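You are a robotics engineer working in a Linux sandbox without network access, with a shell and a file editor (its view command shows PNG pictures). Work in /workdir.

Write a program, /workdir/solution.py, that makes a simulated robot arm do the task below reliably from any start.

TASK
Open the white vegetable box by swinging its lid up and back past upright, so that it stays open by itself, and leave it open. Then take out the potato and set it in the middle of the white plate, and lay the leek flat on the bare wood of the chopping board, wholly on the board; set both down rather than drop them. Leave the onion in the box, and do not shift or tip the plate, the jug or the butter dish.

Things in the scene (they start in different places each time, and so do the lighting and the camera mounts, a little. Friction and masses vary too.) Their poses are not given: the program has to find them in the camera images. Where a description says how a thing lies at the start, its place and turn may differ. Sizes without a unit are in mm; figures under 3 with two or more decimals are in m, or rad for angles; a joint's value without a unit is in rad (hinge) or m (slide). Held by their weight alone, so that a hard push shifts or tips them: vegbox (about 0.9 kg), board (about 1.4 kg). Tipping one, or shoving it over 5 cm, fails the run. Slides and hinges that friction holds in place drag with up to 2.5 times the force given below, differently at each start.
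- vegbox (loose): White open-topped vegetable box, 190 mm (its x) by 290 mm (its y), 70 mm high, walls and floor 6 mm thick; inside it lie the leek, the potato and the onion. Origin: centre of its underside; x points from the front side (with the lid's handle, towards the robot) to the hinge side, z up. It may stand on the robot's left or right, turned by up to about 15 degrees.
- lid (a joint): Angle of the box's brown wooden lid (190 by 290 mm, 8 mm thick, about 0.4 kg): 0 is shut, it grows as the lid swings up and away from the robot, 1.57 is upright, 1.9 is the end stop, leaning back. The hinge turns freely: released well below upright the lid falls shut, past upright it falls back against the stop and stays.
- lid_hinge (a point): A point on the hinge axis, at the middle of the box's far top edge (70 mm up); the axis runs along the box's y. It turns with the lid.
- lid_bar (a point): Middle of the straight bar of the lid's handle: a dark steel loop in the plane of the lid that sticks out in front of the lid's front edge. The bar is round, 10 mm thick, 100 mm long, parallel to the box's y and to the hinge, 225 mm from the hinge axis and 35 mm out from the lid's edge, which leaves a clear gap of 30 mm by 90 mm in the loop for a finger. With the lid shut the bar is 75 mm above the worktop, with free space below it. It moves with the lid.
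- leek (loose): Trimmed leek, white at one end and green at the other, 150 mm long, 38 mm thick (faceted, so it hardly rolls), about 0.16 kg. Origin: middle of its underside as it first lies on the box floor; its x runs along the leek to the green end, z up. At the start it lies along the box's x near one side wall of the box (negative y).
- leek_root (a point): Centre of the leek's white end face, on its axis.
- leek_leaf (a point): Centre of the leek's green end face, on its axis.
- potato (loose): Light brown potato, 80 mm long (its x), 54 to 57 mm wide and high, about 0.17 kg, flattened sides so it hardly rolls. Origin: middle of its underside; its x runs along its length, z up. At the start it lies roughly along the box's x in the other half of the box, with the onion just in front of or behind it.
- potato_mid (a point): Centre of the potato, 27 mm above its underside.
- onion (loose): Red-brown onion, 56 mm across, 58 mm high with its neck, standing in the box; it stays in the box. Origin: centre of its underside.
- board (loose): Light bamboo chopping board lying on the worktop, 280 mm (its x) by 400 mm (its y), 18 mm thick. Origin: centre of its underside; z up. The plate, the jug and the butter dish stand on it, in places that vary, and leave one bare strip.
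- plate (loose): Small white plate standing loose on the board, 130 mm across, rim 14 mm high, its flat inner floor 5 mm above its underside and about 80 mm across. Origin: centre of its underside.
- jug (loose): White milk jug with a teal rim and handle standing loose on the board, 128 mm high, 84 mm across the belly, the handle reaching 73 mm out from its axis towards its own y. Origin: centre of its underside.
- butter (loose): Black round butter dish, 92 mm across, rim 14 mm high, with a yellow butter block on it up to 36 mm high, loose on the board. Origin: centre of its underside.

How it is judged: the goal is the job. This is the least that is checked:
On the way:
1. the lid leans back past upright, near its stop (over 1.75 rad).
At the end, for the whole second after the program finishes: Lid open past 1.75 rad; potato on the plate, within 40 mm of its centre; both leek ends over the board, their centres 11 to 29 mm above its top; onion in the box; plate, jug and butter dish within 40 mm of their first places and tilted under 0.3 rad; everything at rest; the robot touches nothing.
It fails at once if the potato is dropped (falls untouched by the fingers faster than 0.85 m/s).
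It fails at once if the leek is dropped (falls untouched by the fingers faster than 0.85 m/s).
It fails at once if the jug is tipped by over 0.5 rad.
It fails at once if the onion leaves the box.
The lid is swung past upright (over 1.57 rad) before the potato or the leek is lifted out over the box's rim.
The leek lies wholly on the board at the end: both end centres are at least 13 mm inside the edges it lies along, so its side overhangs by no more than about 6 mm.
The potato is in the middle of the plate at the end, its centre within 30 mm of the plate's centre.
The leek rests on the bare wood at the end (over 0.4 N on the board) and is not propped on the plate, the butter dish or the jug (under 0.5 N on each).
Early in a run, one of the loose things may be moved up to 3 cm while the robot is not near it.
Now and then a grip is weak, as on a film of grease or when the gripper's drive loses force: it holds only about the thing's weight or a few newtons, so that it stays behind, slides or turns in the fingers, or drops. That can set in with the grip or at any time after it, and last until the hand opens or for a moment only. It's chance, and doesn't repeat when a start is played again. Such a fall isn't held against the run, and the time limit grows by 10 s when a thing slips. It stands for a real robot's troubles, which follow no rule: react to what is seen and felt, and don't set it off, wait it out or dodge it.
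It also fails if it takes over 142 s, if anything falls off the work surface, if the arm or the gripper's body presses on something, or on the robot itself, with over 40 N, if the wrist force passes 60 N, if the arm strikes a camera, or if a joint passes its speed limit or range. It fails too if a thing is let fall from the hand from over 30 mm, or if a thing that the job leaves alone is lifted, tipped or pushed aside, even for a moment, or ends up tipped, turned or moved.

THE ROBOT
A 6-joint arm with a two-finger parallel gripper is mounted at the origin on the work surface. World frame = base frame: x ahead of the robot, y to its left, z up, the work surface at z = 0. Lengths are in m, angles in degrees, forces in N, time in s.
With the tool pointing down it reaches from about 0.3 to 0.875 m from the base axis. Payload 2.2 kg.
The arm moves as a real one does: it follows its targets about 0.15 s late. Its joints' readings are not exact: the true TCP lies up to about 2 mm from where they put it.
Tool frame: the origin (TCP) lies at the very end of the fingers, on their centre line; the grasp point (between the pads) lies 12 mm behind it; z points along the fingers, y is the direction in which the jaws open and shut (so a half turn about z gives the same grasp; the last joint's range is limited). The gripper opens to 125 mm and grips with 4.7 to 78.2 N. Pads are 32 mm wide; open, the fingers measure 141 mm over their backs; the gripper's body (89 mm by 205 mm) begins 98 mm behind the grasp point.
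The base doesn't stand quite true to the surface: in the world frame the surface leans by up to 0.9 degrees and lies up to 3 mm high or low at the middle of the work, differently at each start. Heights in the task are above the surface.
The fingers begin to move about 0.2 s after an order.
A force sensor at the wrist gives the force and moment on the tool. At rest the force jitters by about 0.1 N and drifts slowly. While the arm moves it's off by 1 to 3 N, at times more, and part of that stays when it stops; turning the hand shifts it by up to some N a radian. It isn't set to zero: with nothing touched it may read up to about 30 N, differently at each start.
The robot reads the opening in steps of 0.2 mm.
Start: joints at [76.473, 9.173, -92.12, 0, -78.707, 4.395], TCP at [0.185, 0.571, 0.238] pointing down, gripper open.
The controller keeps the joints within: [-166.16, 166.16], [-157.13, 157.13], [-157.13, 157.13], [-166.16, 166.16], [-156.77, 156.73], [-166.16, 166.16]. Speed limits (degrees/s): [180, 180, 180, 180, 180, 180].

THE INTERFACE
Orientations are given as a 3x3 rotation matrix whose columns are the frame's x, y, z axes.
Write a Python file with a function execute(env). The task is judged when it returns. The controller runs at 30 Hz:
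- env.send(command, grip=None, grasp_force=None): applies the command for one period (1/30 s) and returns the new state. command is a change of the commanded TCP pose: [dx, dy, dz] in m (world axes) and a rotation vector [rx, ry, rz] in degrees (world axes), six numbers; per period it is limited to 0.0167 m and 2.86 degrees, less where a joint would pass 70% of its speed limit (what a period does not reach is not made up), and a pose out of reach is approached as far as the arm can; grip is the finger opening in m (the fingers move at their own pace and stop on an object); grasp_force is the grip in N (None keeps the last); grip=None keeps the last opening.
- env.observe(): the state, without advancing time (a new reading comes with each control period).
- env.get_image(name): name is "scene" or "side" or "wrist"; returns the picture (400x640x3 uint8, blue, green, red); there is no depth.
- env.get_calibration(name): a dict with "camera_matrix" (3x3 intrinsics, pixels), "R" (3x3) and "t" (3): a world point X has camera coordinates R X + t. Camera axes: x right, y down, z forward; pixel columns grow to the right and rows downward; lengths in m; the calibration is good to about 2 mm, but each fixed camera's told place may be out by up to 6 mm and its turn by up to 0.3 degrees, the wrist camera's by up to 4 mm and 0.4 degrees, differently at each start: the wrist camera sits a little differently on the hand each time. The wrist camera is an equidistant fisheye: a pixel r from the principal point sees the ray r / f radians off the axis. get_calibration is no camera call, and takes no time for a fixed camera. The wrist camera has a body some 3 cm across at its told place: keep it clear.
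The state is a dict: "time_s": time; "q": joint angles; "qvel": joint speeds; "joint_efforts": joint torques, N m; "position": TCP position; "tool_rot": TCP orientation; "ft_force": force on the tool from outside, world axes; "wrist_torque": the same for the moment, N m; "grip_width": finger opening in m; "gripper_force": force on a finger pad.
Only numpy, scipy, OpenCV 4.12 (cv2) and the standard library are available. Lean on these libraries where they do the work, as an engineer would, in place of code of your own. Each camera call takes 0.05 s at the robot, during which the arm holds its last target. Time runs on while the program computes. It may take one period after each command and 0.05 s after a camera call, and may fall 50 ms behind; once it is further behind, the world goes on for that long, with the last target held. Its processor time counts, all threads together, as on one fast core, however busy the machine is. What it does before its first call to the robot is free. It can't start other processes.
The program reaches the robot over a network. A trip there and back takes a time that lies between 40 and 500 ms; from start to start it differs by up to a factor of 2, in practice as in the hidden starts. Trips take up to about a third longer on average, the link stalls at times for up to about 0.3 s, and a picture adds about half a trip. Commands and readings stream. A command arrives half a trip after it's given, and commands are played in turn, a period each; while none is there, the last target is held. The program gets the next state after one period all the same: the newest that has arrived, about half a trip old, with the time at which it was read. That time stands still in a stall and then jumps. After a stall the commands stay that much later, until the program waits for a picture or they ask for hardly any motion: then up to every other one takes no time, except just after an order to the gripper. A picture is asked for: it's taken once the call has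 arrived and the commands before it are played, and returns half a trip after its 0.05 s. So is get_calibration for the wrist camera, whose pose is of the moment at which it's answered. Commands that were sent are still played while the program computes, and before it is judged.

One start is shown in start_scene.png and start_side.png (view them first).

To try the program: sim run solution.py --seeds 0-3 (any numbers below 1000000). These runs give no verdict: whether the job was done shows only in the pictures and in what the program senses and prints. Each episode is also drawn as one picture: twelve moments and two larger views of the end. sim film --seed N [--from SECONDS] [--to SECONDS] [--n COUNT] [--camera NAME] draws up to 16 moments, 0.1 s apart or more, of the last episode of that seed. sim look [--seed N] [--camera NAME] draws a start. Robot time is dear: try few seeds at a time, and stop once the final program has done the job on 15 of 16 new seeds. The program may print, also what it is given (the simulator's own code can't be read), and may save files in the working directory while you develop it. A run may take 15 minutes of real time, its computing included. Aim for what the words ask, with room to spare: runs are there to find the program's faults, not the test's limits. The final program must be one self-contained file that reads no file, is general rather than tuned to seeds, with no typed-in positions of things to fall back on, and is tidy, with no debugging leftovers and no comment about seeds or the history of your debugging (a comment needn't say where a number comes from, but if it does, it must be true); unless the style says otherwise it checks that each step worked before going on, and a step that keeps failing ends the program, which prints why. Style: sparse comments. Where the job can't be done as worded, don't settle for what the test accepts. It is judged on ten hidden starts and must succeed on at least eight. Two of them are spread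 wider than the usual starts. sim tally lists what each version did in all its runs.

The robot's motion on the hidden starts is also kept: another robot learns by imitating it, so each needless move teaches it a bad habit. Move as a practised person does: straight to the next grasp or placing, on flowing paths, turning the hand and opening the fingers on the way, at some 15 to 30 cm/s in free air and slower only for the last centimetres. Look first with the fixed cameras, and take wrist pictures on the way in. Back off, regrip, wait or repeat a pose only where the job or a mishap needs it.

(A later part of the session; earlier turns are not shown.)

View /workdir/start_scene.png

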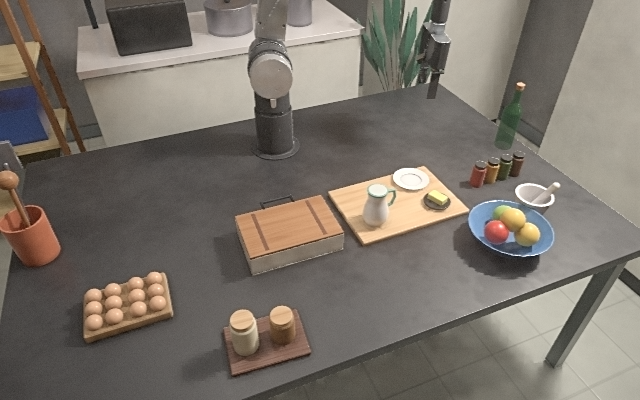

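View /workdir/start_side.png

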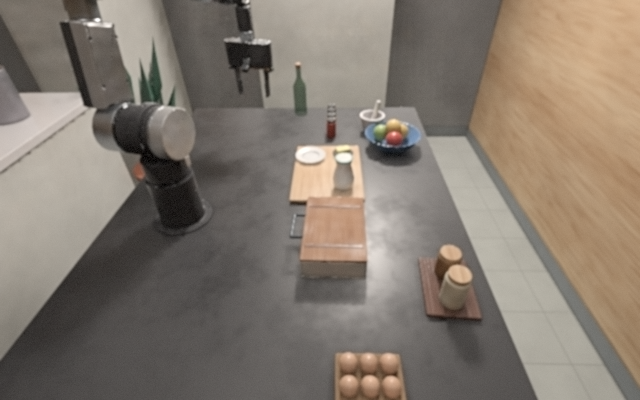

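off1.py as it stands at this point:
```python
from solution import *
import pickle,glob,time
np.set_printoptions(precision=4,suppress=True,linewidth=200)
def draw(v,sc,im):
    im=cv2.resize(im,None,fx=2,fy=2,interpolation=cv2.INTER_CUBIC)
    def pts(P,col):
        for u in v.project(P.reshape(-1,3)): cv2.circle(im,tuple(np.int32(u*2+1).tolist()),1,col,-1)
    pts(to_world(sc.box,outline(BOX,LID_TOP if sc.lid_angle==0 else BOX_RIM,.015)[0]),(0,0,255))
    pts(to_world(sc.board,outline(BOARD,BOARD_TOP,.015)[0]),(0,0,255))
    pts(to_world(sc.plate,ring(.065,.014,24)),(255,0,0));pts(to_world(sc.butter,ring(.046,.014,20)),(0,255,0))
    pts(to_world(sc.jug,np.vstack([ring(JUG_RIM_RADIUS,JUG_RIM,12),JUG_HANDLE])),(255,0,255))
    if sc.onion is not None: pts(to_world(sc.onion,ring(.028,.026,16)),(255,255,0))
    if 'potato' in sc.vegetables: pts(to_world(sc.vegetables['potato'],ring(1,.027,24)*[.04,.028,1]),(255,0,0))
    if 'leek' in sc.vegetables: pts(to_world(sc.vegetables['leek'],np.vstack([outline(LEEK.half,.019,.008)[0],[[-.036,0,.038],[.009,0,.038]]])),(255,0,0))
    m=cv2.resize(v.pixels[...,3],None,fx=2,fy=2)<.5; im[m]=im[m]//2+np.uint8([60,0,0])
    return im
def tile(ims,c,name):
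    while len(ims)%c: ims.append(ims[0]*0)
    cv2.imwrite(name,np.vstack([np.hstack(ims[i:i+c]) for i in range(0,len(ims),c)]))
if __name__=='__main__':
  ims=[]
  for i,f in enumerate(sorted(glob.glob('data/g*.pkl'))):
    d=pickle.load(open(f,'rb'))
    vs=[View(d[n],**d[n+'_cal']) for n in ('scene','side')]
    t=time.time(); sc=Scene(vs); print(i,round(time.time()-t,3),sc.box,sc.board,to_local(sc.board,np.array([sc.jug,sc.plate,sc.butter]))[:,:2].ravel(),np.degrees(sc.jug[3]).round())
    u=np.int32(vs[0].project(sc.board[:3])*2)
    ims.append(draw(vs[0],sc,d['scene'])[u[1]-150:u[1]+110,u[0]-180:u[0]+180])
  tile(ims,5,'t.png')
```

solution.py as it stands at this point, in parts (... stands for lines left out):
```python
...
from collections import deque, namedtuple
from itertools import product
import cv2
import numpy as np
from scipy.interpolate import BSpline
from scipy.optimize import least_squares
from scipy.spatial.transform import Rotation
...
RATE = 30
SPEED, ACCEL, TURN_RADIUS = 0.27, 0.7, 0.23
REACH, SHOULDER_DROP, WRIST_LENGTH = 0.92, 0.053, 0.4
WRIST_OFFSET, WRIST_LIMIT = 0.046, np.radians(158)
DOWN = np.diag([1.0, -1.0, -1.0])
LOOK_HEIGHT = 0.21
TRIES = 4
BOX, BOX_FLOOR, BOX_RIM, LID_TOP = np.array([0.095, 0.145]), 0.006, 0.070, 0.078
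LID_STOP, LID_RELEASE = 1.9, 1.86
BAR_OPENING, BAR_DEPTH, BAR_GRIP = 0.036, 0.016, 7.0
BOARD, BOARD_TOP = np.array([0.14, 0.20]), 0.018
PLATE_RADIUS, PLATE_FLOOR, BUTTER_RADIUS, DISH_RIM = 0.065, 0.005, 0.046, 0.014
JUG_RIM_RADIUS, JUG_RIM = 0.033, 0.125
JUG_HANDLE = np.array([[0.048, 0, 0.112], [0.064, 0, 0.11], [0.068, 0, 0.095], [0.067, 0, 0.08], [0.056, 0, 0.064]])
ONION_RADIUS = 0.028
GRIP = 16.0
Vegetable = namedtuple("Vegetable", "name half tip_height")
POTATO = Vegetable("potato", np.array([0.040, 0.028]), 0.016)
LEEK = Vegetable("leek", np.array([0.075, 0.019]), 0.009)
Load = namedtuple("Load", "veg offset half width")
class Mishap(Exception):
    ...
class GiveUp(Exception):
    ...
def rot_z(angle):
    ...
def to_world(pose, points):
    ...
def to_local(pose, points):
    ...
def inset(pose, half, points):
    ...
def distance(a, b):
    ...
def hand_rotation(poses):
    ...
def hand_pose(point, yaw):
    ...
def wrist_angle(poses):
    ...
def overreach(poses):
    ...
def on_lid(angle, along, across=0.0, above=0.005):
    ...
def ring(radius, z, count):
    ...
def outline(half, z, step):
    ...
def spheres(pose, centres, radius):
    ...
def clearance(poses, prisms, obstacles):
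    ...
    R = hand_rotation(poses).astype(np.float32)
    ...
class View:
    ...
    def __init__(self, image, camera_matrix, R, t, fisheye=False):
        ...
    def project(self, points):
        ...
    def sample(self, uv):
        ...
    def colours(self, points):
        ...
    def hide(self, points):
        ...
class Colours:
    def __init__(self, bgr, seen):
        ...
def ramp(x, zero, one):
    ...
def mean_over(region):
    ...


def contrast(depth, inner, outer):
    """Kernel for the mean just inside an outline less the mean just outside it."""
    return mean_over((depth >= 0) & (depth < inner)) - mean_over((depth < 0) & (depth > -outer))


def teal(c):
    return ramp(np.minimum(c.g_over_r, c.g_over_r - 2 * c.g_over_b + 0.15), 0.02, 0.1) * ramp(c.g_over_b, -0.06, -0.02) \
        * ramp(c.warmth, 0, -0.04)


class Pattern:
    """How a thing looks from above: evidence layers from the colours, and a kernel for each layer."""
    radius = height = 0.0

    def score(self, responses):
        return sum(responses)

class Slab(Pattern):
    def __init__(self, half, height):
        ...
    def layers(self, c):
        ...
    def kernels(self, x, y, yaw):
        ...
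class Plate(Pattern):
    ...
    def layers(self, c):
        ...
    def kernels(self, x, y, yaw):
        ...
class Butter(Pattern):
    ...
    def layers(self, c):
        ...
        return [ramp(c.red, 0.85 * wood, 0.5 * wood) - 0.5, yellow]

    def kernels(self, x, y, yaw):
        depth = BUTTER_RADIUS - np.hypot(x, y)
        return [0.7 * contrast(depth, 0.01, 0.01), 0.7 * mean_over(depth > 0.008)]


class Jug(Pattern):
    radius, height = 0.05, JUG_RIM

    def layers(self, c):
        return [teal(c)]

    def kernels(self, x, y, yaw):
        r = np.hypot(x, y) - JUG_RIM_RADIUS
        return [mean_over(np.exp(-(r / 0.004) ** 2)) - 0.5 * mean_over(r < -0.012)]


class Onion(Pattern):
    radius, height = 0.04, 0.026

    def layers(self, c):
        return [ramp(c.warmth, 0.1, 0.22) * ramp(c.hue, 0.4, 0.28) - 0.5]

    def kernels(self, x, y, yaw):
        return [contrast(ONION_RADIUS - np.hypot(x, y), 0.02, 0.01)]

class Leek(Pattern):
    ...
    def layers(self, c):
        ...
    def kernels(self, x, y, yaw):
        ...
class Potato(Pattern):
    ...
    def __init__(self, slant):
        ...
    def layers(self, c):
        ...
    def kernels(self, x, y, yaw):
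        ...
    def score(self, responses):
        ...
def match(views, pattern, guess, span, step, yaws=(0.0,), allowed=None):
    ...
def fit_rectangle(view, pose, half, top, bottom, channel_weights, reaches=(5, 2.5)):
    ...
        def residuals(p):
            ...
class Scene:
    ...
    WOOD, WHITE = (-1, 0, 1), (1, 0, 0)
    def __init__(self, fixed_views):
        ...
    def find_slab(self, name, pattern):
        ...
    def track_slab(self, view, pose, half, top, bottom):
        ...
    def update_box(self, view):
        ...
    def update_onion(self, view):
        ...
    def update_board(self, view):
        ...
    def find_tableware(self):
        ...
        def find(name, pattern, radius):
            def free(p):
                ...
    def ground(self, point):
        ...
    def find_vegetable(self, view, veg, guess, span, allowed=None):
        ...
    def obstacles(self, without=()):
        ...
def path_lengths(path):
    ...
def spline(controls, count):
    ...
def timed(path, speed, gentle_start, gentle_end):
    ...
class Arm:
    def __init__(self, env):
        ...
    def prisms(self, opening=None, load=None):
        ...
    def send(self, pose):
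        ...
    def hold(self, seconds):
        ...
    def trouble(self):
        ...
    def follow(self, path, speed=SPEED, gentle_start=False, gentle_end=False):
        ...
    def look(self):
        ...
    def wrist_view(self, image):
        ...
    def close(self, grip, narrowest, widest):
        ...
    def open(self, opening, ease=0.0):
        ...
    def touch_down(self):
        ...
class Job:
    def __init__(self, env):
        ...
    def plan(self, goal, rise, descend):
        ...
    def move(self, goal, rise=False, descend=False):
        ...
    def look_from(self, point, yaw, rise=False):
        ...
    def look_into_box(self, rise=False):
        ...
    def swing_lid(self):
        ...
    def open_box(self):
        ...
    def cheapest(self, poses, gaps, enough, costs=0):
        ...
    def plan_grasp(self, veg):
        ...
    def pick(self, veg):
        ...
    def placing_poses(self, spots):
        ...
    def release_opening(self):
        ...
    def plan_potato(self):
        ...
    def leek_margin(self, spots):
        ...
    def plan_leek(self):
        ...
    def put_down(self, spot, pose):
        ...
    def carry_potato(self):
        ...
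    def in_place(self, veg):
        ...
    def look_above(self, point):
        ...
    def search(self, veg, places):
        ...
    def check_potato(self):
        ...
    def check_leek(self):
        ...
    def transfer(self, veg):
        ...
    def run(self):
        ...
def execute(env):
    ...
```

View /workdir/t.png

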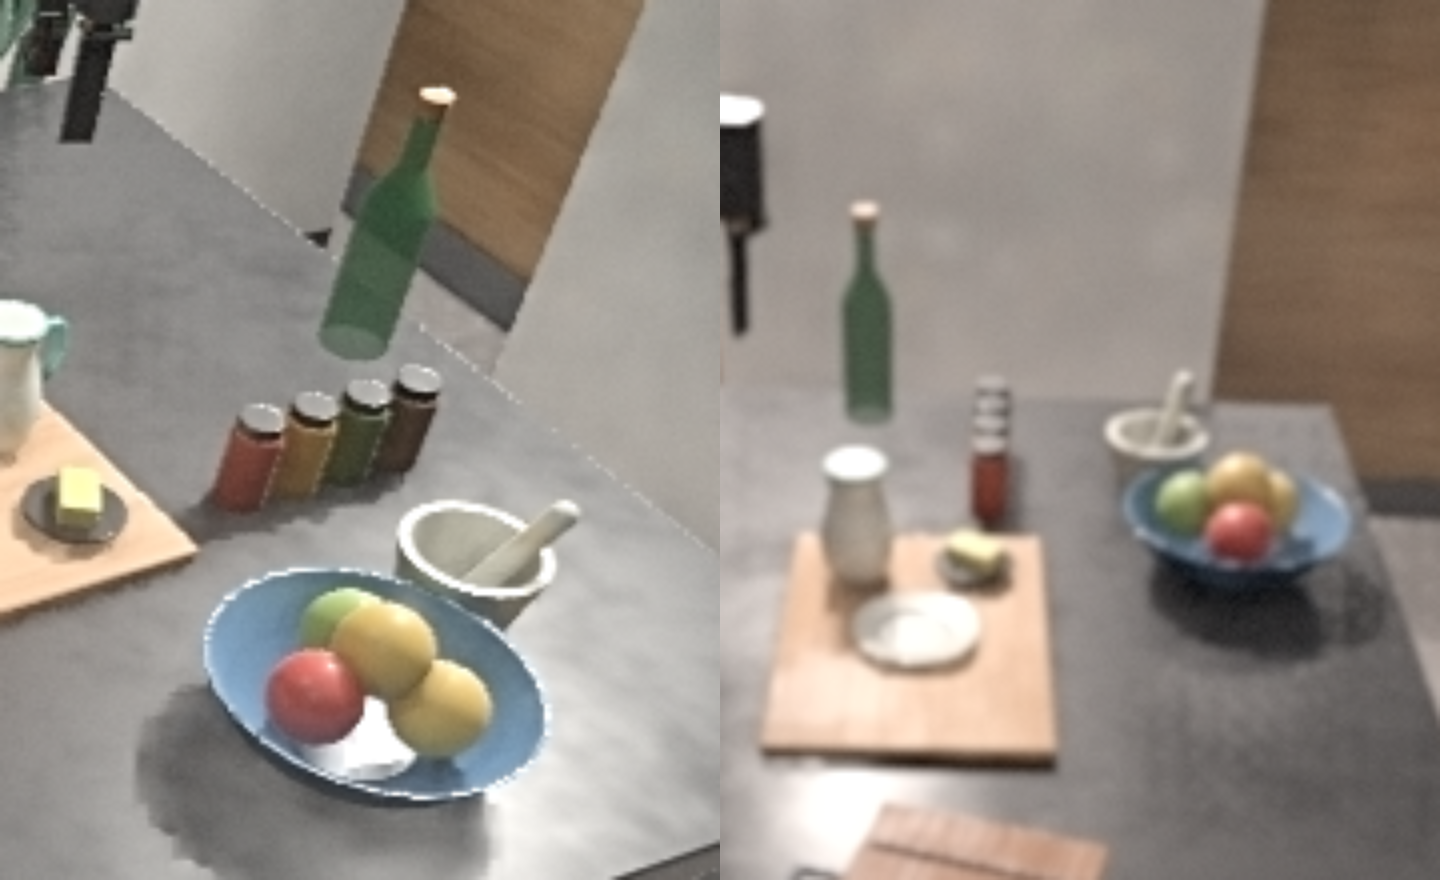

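```bash
cd /workdir; cat > off2.py <<'E'
from off1 import *
ims=[]
for i in (1,2,5,6,9,14,17):
    d=pickle.load(open(sorted(glob.glob('data/g*.pkl'))[i],'rb'))
    vs=[View(d[n],**d[n+'_cal']) for n in ('scene','side')]
    b=match([(v,1) for v in vs],Slab(BOARD,.018),np.array([.5,0,0]),.5,.007)[0]
    X,Y=np.meshgrid(np.arange(-.18,.18,.0016),np.arange(-.24,.24,.0016),indexing='ij')
    G=np.stack([X,Y,X*0+.143],-1)+b[:3]
    for v in vs:
        c=v.colours(G)
        ims+=[np.uint8(c.bgr)]+[cv2.cvtColor(np.uint8(np.clip(f*1000+128,0,255)),8) for f in (c.g_over_r,c.g_over_b)]
tile(ims,6,'t.png')
E
python3 off2.py
```

View /workdir/t.png

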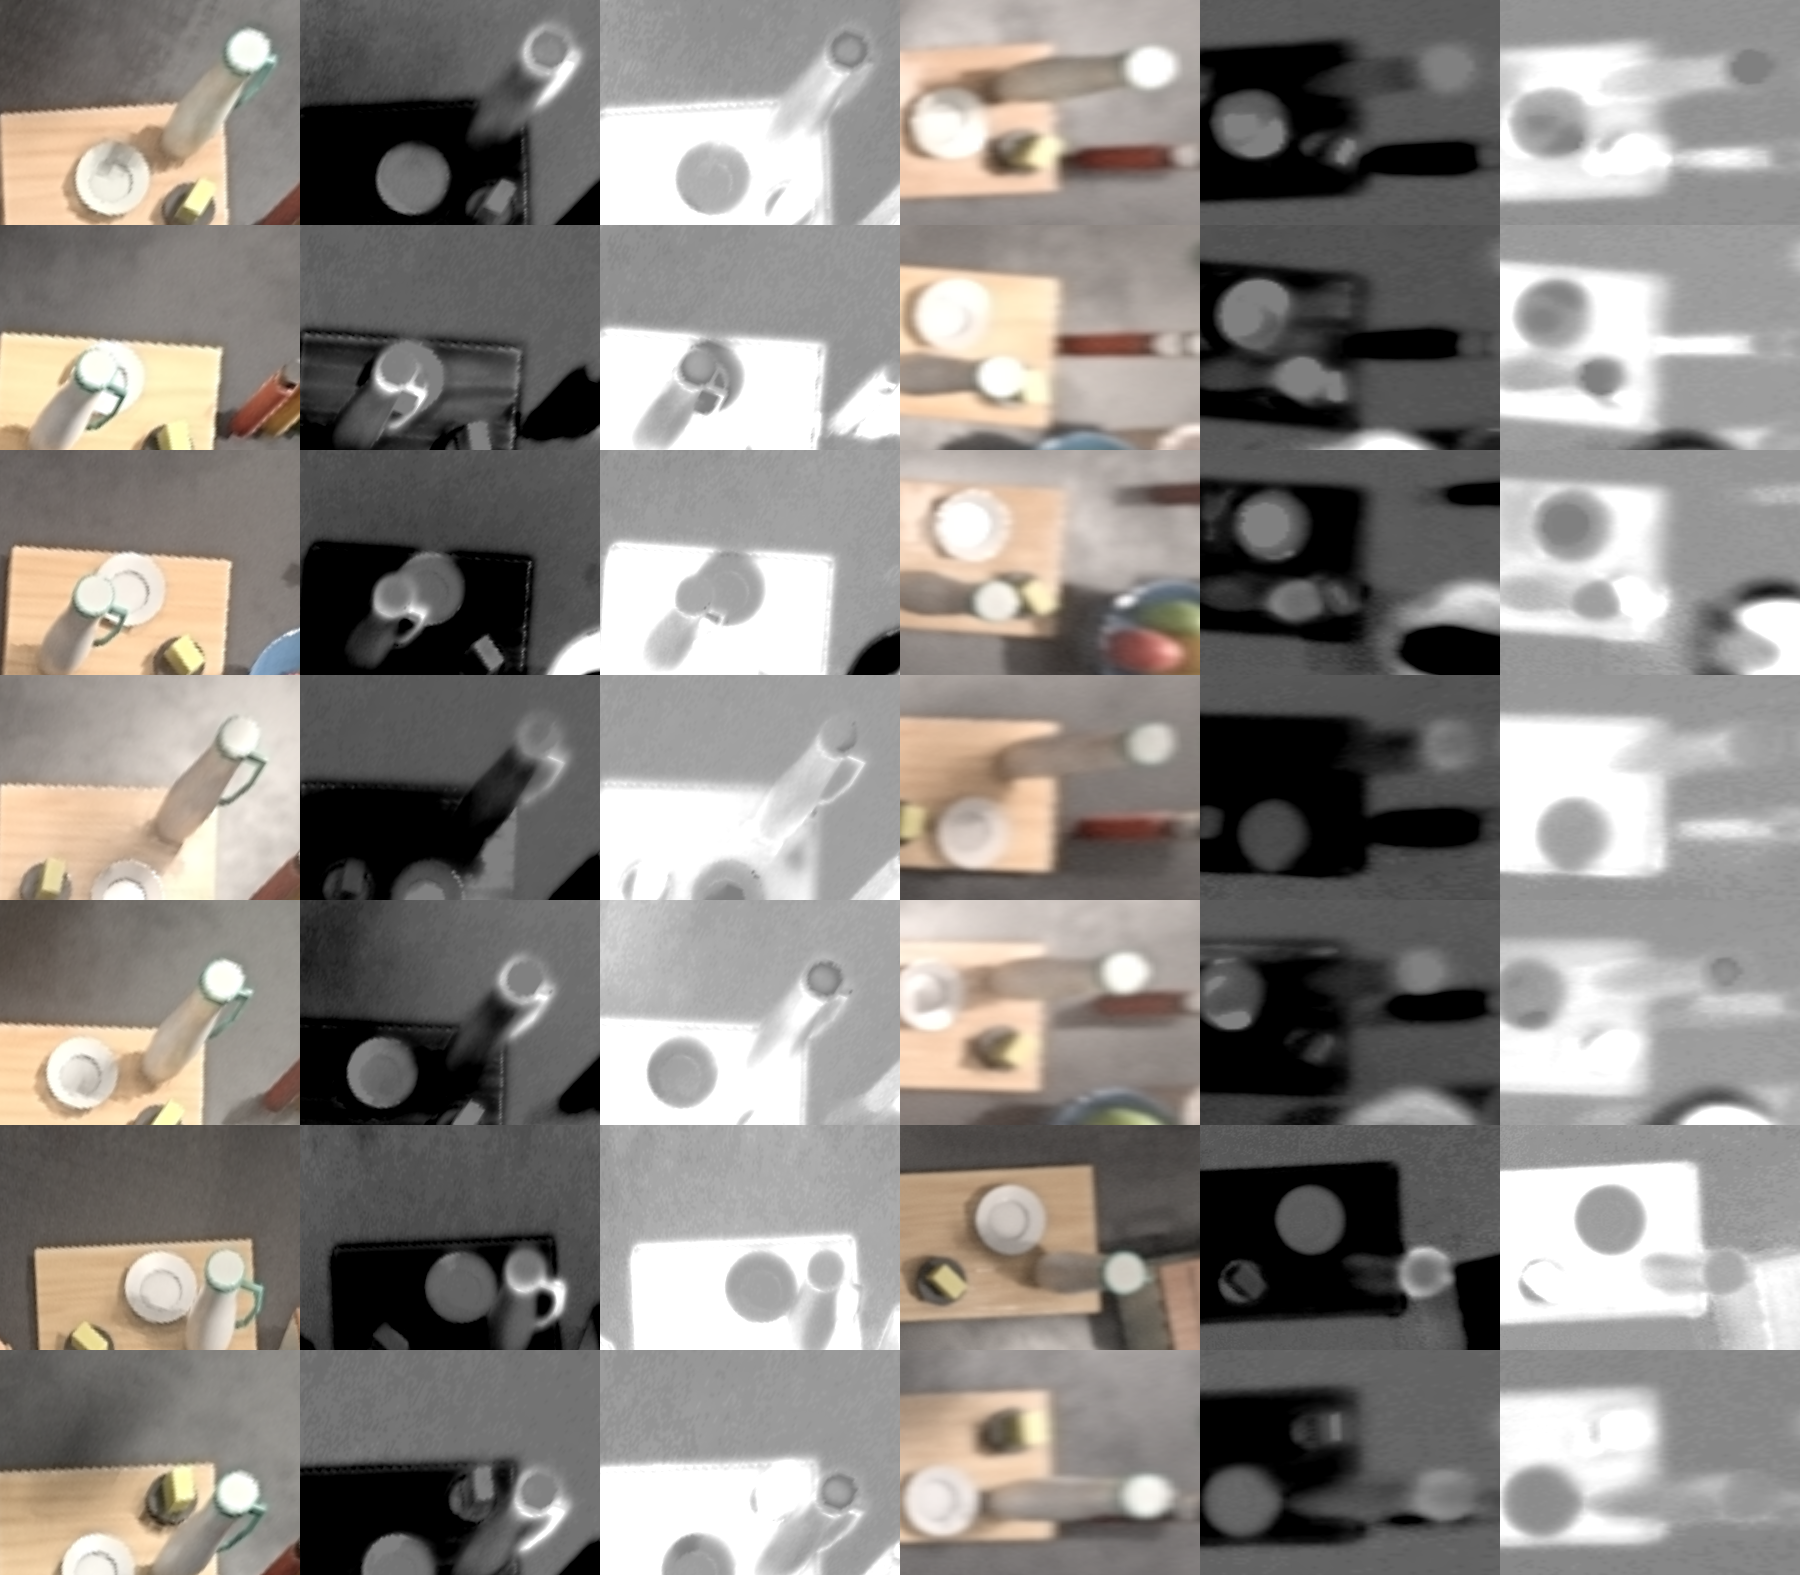

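```bash
cd /workdir; python3 - <<'E'
s=open('solution.py').read()
a=s.index('def teal(c):'); b=s.index('class Pattern')
s=s[:a]+'''def teal(c):
    return ramp(c.g_over_r, -0.005, 0.06) * ramp(c.g_over_b, 0.16, 0.1) * ramp(c.g_over_b, -0.04, -0.01)


'''+s[b:]
a=s.index('class Jug('); b=s.index('class Onion')
s=s[:a]+'''class Jug(Pattern):
    """A white disc in a teal ring."""
    radius, height = 0.055, JUG_RIM

    def layers(self, c):
        return [teal(c), ramp(c.bgr[..., 0], 60, 240) - 0.5, ramp(c.g_over_r, -0.09, 0.02) - 0.5]

    def kernels(self, x, y, yaw):
        depth = JUG_RIM_RADIUS - np.hypot(x, y)
        return [mean_over(np.exp(-(depth / 0.004) ** 2)) - 0.5 * mean_over(depth > 0.012),
                0.5 * contrast(depth, 0.03, 0.012), 0.5 * contrast(depth + 0.005, 0.03, 0.012)]


'''+s[b:]
open('solution.py','w').write(s)
E
sed -i 's/^if __name__==.__main__.:/import solution\n_m=solution.match\ndef match2(v,p,*a,**k):\n    r=_m(v,p,*a,**k); SC.append("%s %.2f"%(type(p).__name__,r[1])); return r\nSC=[];solution.match=match2\n&/; s/    u=np.int32(vs/    print(SC); SC.clear()\n&/' off1.py; python3 off1.py
```

View /workdir/t.png

```text
0 0.07 [0.556  0.161  0.     0.1745] [ 0.423 -0.266  0.     0.   ] [-0.062  0.125 -0.032 -0.073  0.072  0.115] 70.0
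['Slab 0.25', 'Slab 0.24', 'Jug 0.52', 'Jug 0.53', 'Plate 0.38', 'Plate 0.39', 'Butter 0.39', 'Butter 0.38']
1 0.065 [ 0.507  -0.21    0.     -0.2618] [0.458  0.294  0.     0.0873] [-0.0935  0.1588 -0.0189  0.0137  0.0479  0.1464] 95.0
['Slab 0.24', 'Slab 0.20', 'Jug 0.25', 'Jug 0.25', 'Plate 0.25', 'Plate 0.25', 'Butter 0.20', 'Butter 0.20']
2 0.064 [ 0.437  -0.329   0.     -0.1745] [ 0.521   0.322   0.     -0.0873] [ 0.0542 -0.0806 -0.0613  0.0127  0.0514  0.135 ] 80.0
['Slab 0.26', 'Slab 0.19', 'Jug 0.23', 'Jug 0.23', 'Plate 0.27', 'Plate 0.28', 'Butter 0.20', 'Butter 0.20']
3 0.067 [0.458 0.294 0.    0.   ] [ 0.57   -0.154   0.     -0.0873] [ 0.0567  0.1204 -0.0626  0.0849  0.0715 -0.1062] 65.0
['Slab 0.18', 'Slab 0.26', 'Jug 0.28', 'Jug 0.29', 'Plate 0.30', 'Plate 0.30', 'Butter 0.38', 'Butter 0.39']
4 0.064 [ 0.563   0.196   0.     -0.0873] [ 0.486  -0.259   0.     -0.0873] [-0.0714  0.1273  0.0705  0.1116  0.0637 -0.0968] 95.0
['Slab 0.22', 'Slab 0.23', 'Jug 0.48', 'Jug 0.49', 'Plate 0.39', 'Plate 0.39', 'Butter 0.37', 'Butter 0.38']
5 0.065 [ 0.472  -0.287   0.     -0.1745] [ 0.64    0.168   0.     -0.0873] [ 0.0554 -0.0825 -0.0702  0.022   0.0469  0.1296] 95.0
['Slab 0.20', 'Slab 0.17', 'Jug 0.24', 'Jug 0.25', 'Plate 0.27', 'Plate 0.28', 'Butter 0.22', 'Butter 0.22']
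6 0.063 [ 0.507  -0.259   0.     -0.0873] [ 0.465   0.287   0.     -0.0873] [-0.0906  0.1406  0.0631  0.0587  0.0605 -0.0951] 95.0
['Slab 0.22', 'Slab 0.18', 'Jug 0.12', 'Jug 0.12', 'Plate 0.28', 'Plate 0.28', 'Butter 0.27', 'Butter 0.27']
7 0.062 [ 0.528   0.308   0.     -0.0873] [ 0.549  -0.126   0.      0.0873] [-0.0785  0.1354  0.0674  0.0814  0.0549 -0.0951] 90.0
['Slab 0.15', 'Slab 0.19', 'Jug 0.34', 'Jug 0.35', 'Plate 0.36', 'Plate 0.36', 'Butter 0.34', 'Butter 0.34']
8 0.063 [0.563  0.259  0.     0.0873] [ 0.57   -0.196   0.      0.0873] [ 0.0715  0.1293 -0.0617  0.1329  0.0723 -0.0916] 105.0
['Slab 0.21', 'Slab 0.19', 'Jug 0.34', 'Jug 0.34', 'Plate 0.27', 'Plate 0.30', 'Butter 0.31', 'Butter 0.30']
9 0.064 [ 0.535  -0.154   0.      0.1745] [ 0.549   0.231   0.     -0.0873] [-0.0733  0.1261 -0.0299 -0.0257  0.0487  0.1317] 95.0
['Slab 0.17', 'Slab 0.11', 'Jug 0.29', 'Jug 0.29', 'Plate 0.29', 'Plate 0.29', 'Butter 0.18', 'Butter 0.18']
10 0.063 [ 0.598  -0.14    0.     -0.1745] [0.479  0.28   0.     0.0873] [ 0.0703 -0.0915 -0.0503  0.0556  0.0658  0.1328] 95.0
['Slab 0.20', 'Slab 0.15', 'Jug 0.22', 'Jug 0.23', 'Plate 0.25', 'Plate 0.26', 'Butter 0.20', 'Butter 0.20']
11 0.063 [ 0.451  -0.329   0.     -0.2618] [ 0.479   0.203   0.     -0.0873] [ 0.0658 -0.0866 -0.0732  0.091   0.0703  0.1146] 180.0
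['Slab 0.20', 'Slab 0.16', 'Jug 0.20', 'Jug 0.21', 'Plate 0.29', 'Plate 0.30', 'Butter 0.23', 'Butter 0.23']
12 0.064 [ 0.563   0.189   0.     -0.1745] [ 0.479  -0.266   0.     -0.0873] [ 0.0655 -0.0947  0.0707  0.1096 -0.06    0.1122] 90.0
['Slab 0.20', 'Slab 0.22', 'Jug 0.32', 'Jug 0.32', 'Plate 0.26', 'Plate 0.28', 'Butter 0.29', 'Butter 0.29']
13 0.062 [ 0.577   0.231   0.     -0.1745] [ 0.556  -0.175   0.     -0.0873] [ 0.0681 -0.0894  0.0686  0.0763 -0.0624  0.117 ] 100.0
['Slab 0.23', 'Slab 0.26', 'Jug 0.29', 'Jug 0.29', 'Plate 0.33', 'Plate 0.33', 'Butter 0.34', 'Butter 0.35']
14 0.064 [0.591  0.154  0.     0.1745] [ 0.486  -0.273   0.      0.0873] [ 0.0633  0.1149 -0.0389  0.0375  0.0634 -0.1009] 80.0
['Slab 0.21', 'Slab 0.19', 'Jug 0.35', 'Jug 0.36', 'Plate 0.33', 'Plate 0.34', 'Butter 0.33', 'Butter 0.34']
15 0.061 [ 0.507  -0.217   0.     -0.1745] [0.437 0.238 0.    0.   ] [-0.063  0.133  0.062  0.068  0.068 -0.098] 65.0
['Slab 0.28', 'Slab 0.19', 'Jug 0.37', 'Jug 0.38', 'Plate 0.37', 'Plate 0.37', 'Butter 0.38', 'Butter 0.38']
16 0.064 [ 0.57    0.182   0.     -0.0873] [ 0.465  -0.231   0.      0.0873] [ 0.0694  0.1274  0.074  -0.0376 -0.0573  0.1134] 90.0
['Slab 0.21', 'Slab 0.20', 'Jug 0.37', 'Jug 0.38', 'Plate 0.34', 'Plate 0.35', 'Butter 0.29', 'Butter 0.29']
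17 0.064 [ 0.549  -0.189   0.     -0.0873] [0.444 0.287 0.    0.   ] [ 0.048  0.142  0.055 -0.002 -0.074  0.132] 85.0
['Slab 0.30', 'Slab 0.21', 'Jug 0.32', 'Jug 0.32', 'Plate 0.38', 'Plate 0.35', 'Butter 0.29', 'Butter 0.30']
```

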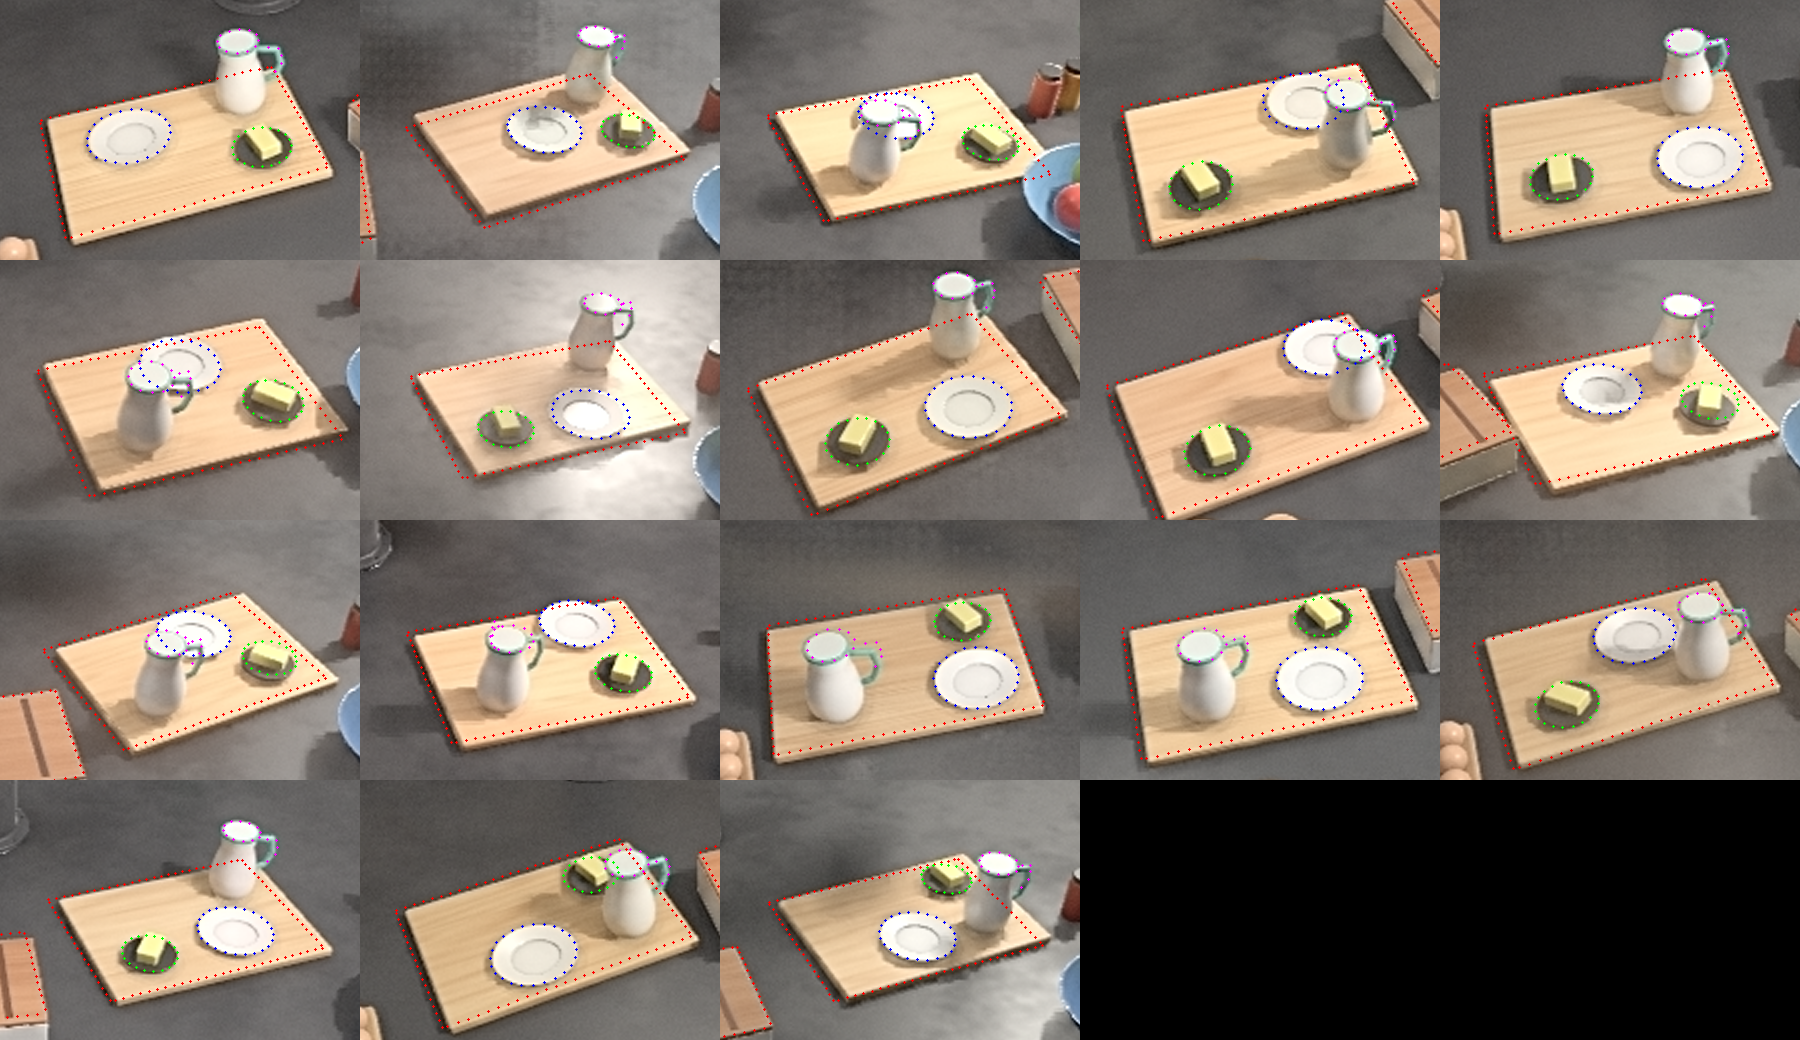

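```bash
cd /workdir; sed -i 's/^JUG_HANDLE = .*/JUG_HANDLE = np.array([[0.046, 0, 0.109], [0.064, 0, 0.107], [0.068, 0, 0.088], [0.064, 0, 0.07], [0.052, 0, 0.056]])/' solution.py
cat > off3.py <<'E'
from off1 import *
class Fake:
    def __init__(s,d): s.c=[x for x in d['cals'] if x[0]=='wrist'][0]
    def get_calibration(s,n): return s.c[1]
    def observe(s): return s.c[2]
if __name__=='__main__':
  ims=[]
  for f in sorted(glob.glob('runs/r213833*')):
    d=pickle.load(open(f,'rb'))
    sc=Scene([View(d['pics'][i][1],**d['cals'][i][1]) for i in (0,1)]); arm=Arm(Fake(d))
    sts=[x[2] for x in d['cals'] if x[0]=='wrist'][1:]
    for (n,im,st,k),st2 in zip([p for p in d['pics'] if p[0]=='wrist'],sts):
        i=[id(p[1]) for p in d['pics']].index(id(im))
        arm.state=st2; t=time.time(); v=arm.wrist_view(im); SC.clear()
        if i==5: sc.lid_angle=1.9
        if i<13: sc.update_box(v)
        if i>=8:
            sc.update_onion(v)
            for veg in (POTATO,LEEK): sc.find_vegetable(v,veg,sc.box,.13,lambda p: inset(sc.box,BOX,p)>.015)
        if i==13: sc.update_board(v)
        print(i,'%.2f'%(time.time()-t),sc.box,sc.vegetables,sc.board if i==13 else '',SC)
        if i in (2,8,13): ims.append(draw(v,sc,im)[:660,170:1110])
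  tile([ims[i] for i in (0,3,1,4,2,5)],2,'t.png')
E
python3 off3.py
```

View /workdir/t.png

```text
2 0.04 [ 0.5126 -0.2085 -0.0007 -0.2423] {}  ['Slab 0.52']
3 0.03 [ 0.5131 -0.2065 -0.002  -0.2418] {}  ['Slab 0.45']
4 0.04 [ 0.515  -0.2071 -0.0001 -0.2414] {}  ['Slab 0.39']
5 0.02 [ 0.5118 -0.2024 -0.0182 -0.238 ] {}  []
8 0.15 [ 0.5203 -0.2061 -0.0013 -0.2404] {'potato': array([ 0.5758, -0.1551,  0.0047,  2.9845]), 'leek': array([ 0.5113, -0.2751,  0.0047,  6.0912])}  ['Onion 0.92', 'Potato 0.76', 'Potato 0.66', 'Leek 0.81', 'Leek 0.84']
11 0.14 [ 0.5224 -0.2066 -0.0001 -0.2398] {'potato': array([ 0.5764, -0.1556,  0.0059,  3.0543]), 'leek': array([ 0.5134, -0.2756,  0.0059,  6.0912])}  ['Onion 0.46', 'Potato 0.78', 'Potato 0.68', 'Leek 0.75', 'Leek 0.78']
12 0.14 [ 0.5212 -0.2077  0.0028 -0.2385] {'potato': array([ 0.5767, -0.1552,  0.0088, -0.1047]), 'leek': array([ 0.5137, -0.2767,  0.0088,  6.0912])}  ['Onion 0.45', 'Potato 0.64', 'Potato 0.61', 'Leek 0.82', 'Leek 0.86']
13 0.20 [ 0.5212 -0.2077  0.0028 -0.2385] {'potato': array([ 0.5782, -0.1537,  0.0088, -0.0698]), 'leek': array([ 0.5167, -0.2512,  0.0088,  6.0912])} [0.452  0.3108 0.0039 0.0456] ['Onion 0.62', 'Potato 0.70', 'Potato 0.65', 'Leek 0.52', 'Leek 0.54', 'Slab 0.51', 'Jug 0.28', 'Jug 0.28', 'Plate 0.06', 'Plate 0.06', 'Butter 0.73', 'Butter 1.03']
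2 0.03 [ 0.5555  0.153  -0.0031  0.224 ] {}  ['Slab 0.47']
3 0.03 [ 0.5552  0.1554 -0.0076  0.2246] {}  ['Slab 0.41']
4 0.03 [ 0.5538  0.1554 -0.0051  0.2235] {}  ['Slab 0.35']
5 0.03 [ 0.5377  0.1538 -0.0235  0.2219] {}  []
8 0.14 [ 0.541   0.1547 -0.005   0.226 ] {'potato': array([0.511 , 0.1892, 0.001 , 0.1047]), 'leek': array([0.5725, 0.0902, 0.001 , 0.192 ])}  ['Onion 0.85', 'Potato 0.70', 'Potato 0.58', 'Leek 0.83', 'Leek 0.87']
11 0.14 [ 0.5436  0.155  -0.0025  0.2305] {'potato': array([0.511 , 0.1892, 0.001 , 0.1047]), 'leek': array([0.5736, 0.089 , 0.0035, 0.192 ])}  ['Onion 0.84', 'Potato 0.17', 'Potato 0.13', 'Leek 0.76', 'Leek 0.79']
12 0.14 [ 0.5439  0.1547 -0.0014  0.2257] {'potato': array([0.511 , 0.1892, 0.001 , 0.1047]), 'leek': array([0.5754, 0.0902, 0.0046, 0.192 ])}  ['Onion 0.90', 'Potato 0.25', 'Potato 0.17', 'Leek 0.82', 'Leek 0.87']
13 0.19 [ 0.5439  0.1547 -0.0014  0.2257] {'potato': array([0.5124, 0.1922, 0.0046, 0.1047]), 'leek': array([0.5799, 0.0962, 0.0046, 0.192 ])} [ 0.4208 -0.2574 -0.0026 -0.0168] ['Onion 0.63', 'Potato 0.80', 'Potato 0.74', 'Leek 0.61', 'Leek 0.62', 'Slab 0.46', 'Jug 0.80', 'Jug 0.78', 'Plate 1.00', 'Plate 1.05', 'Butter 1.23', 'Butter 1.24']
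```

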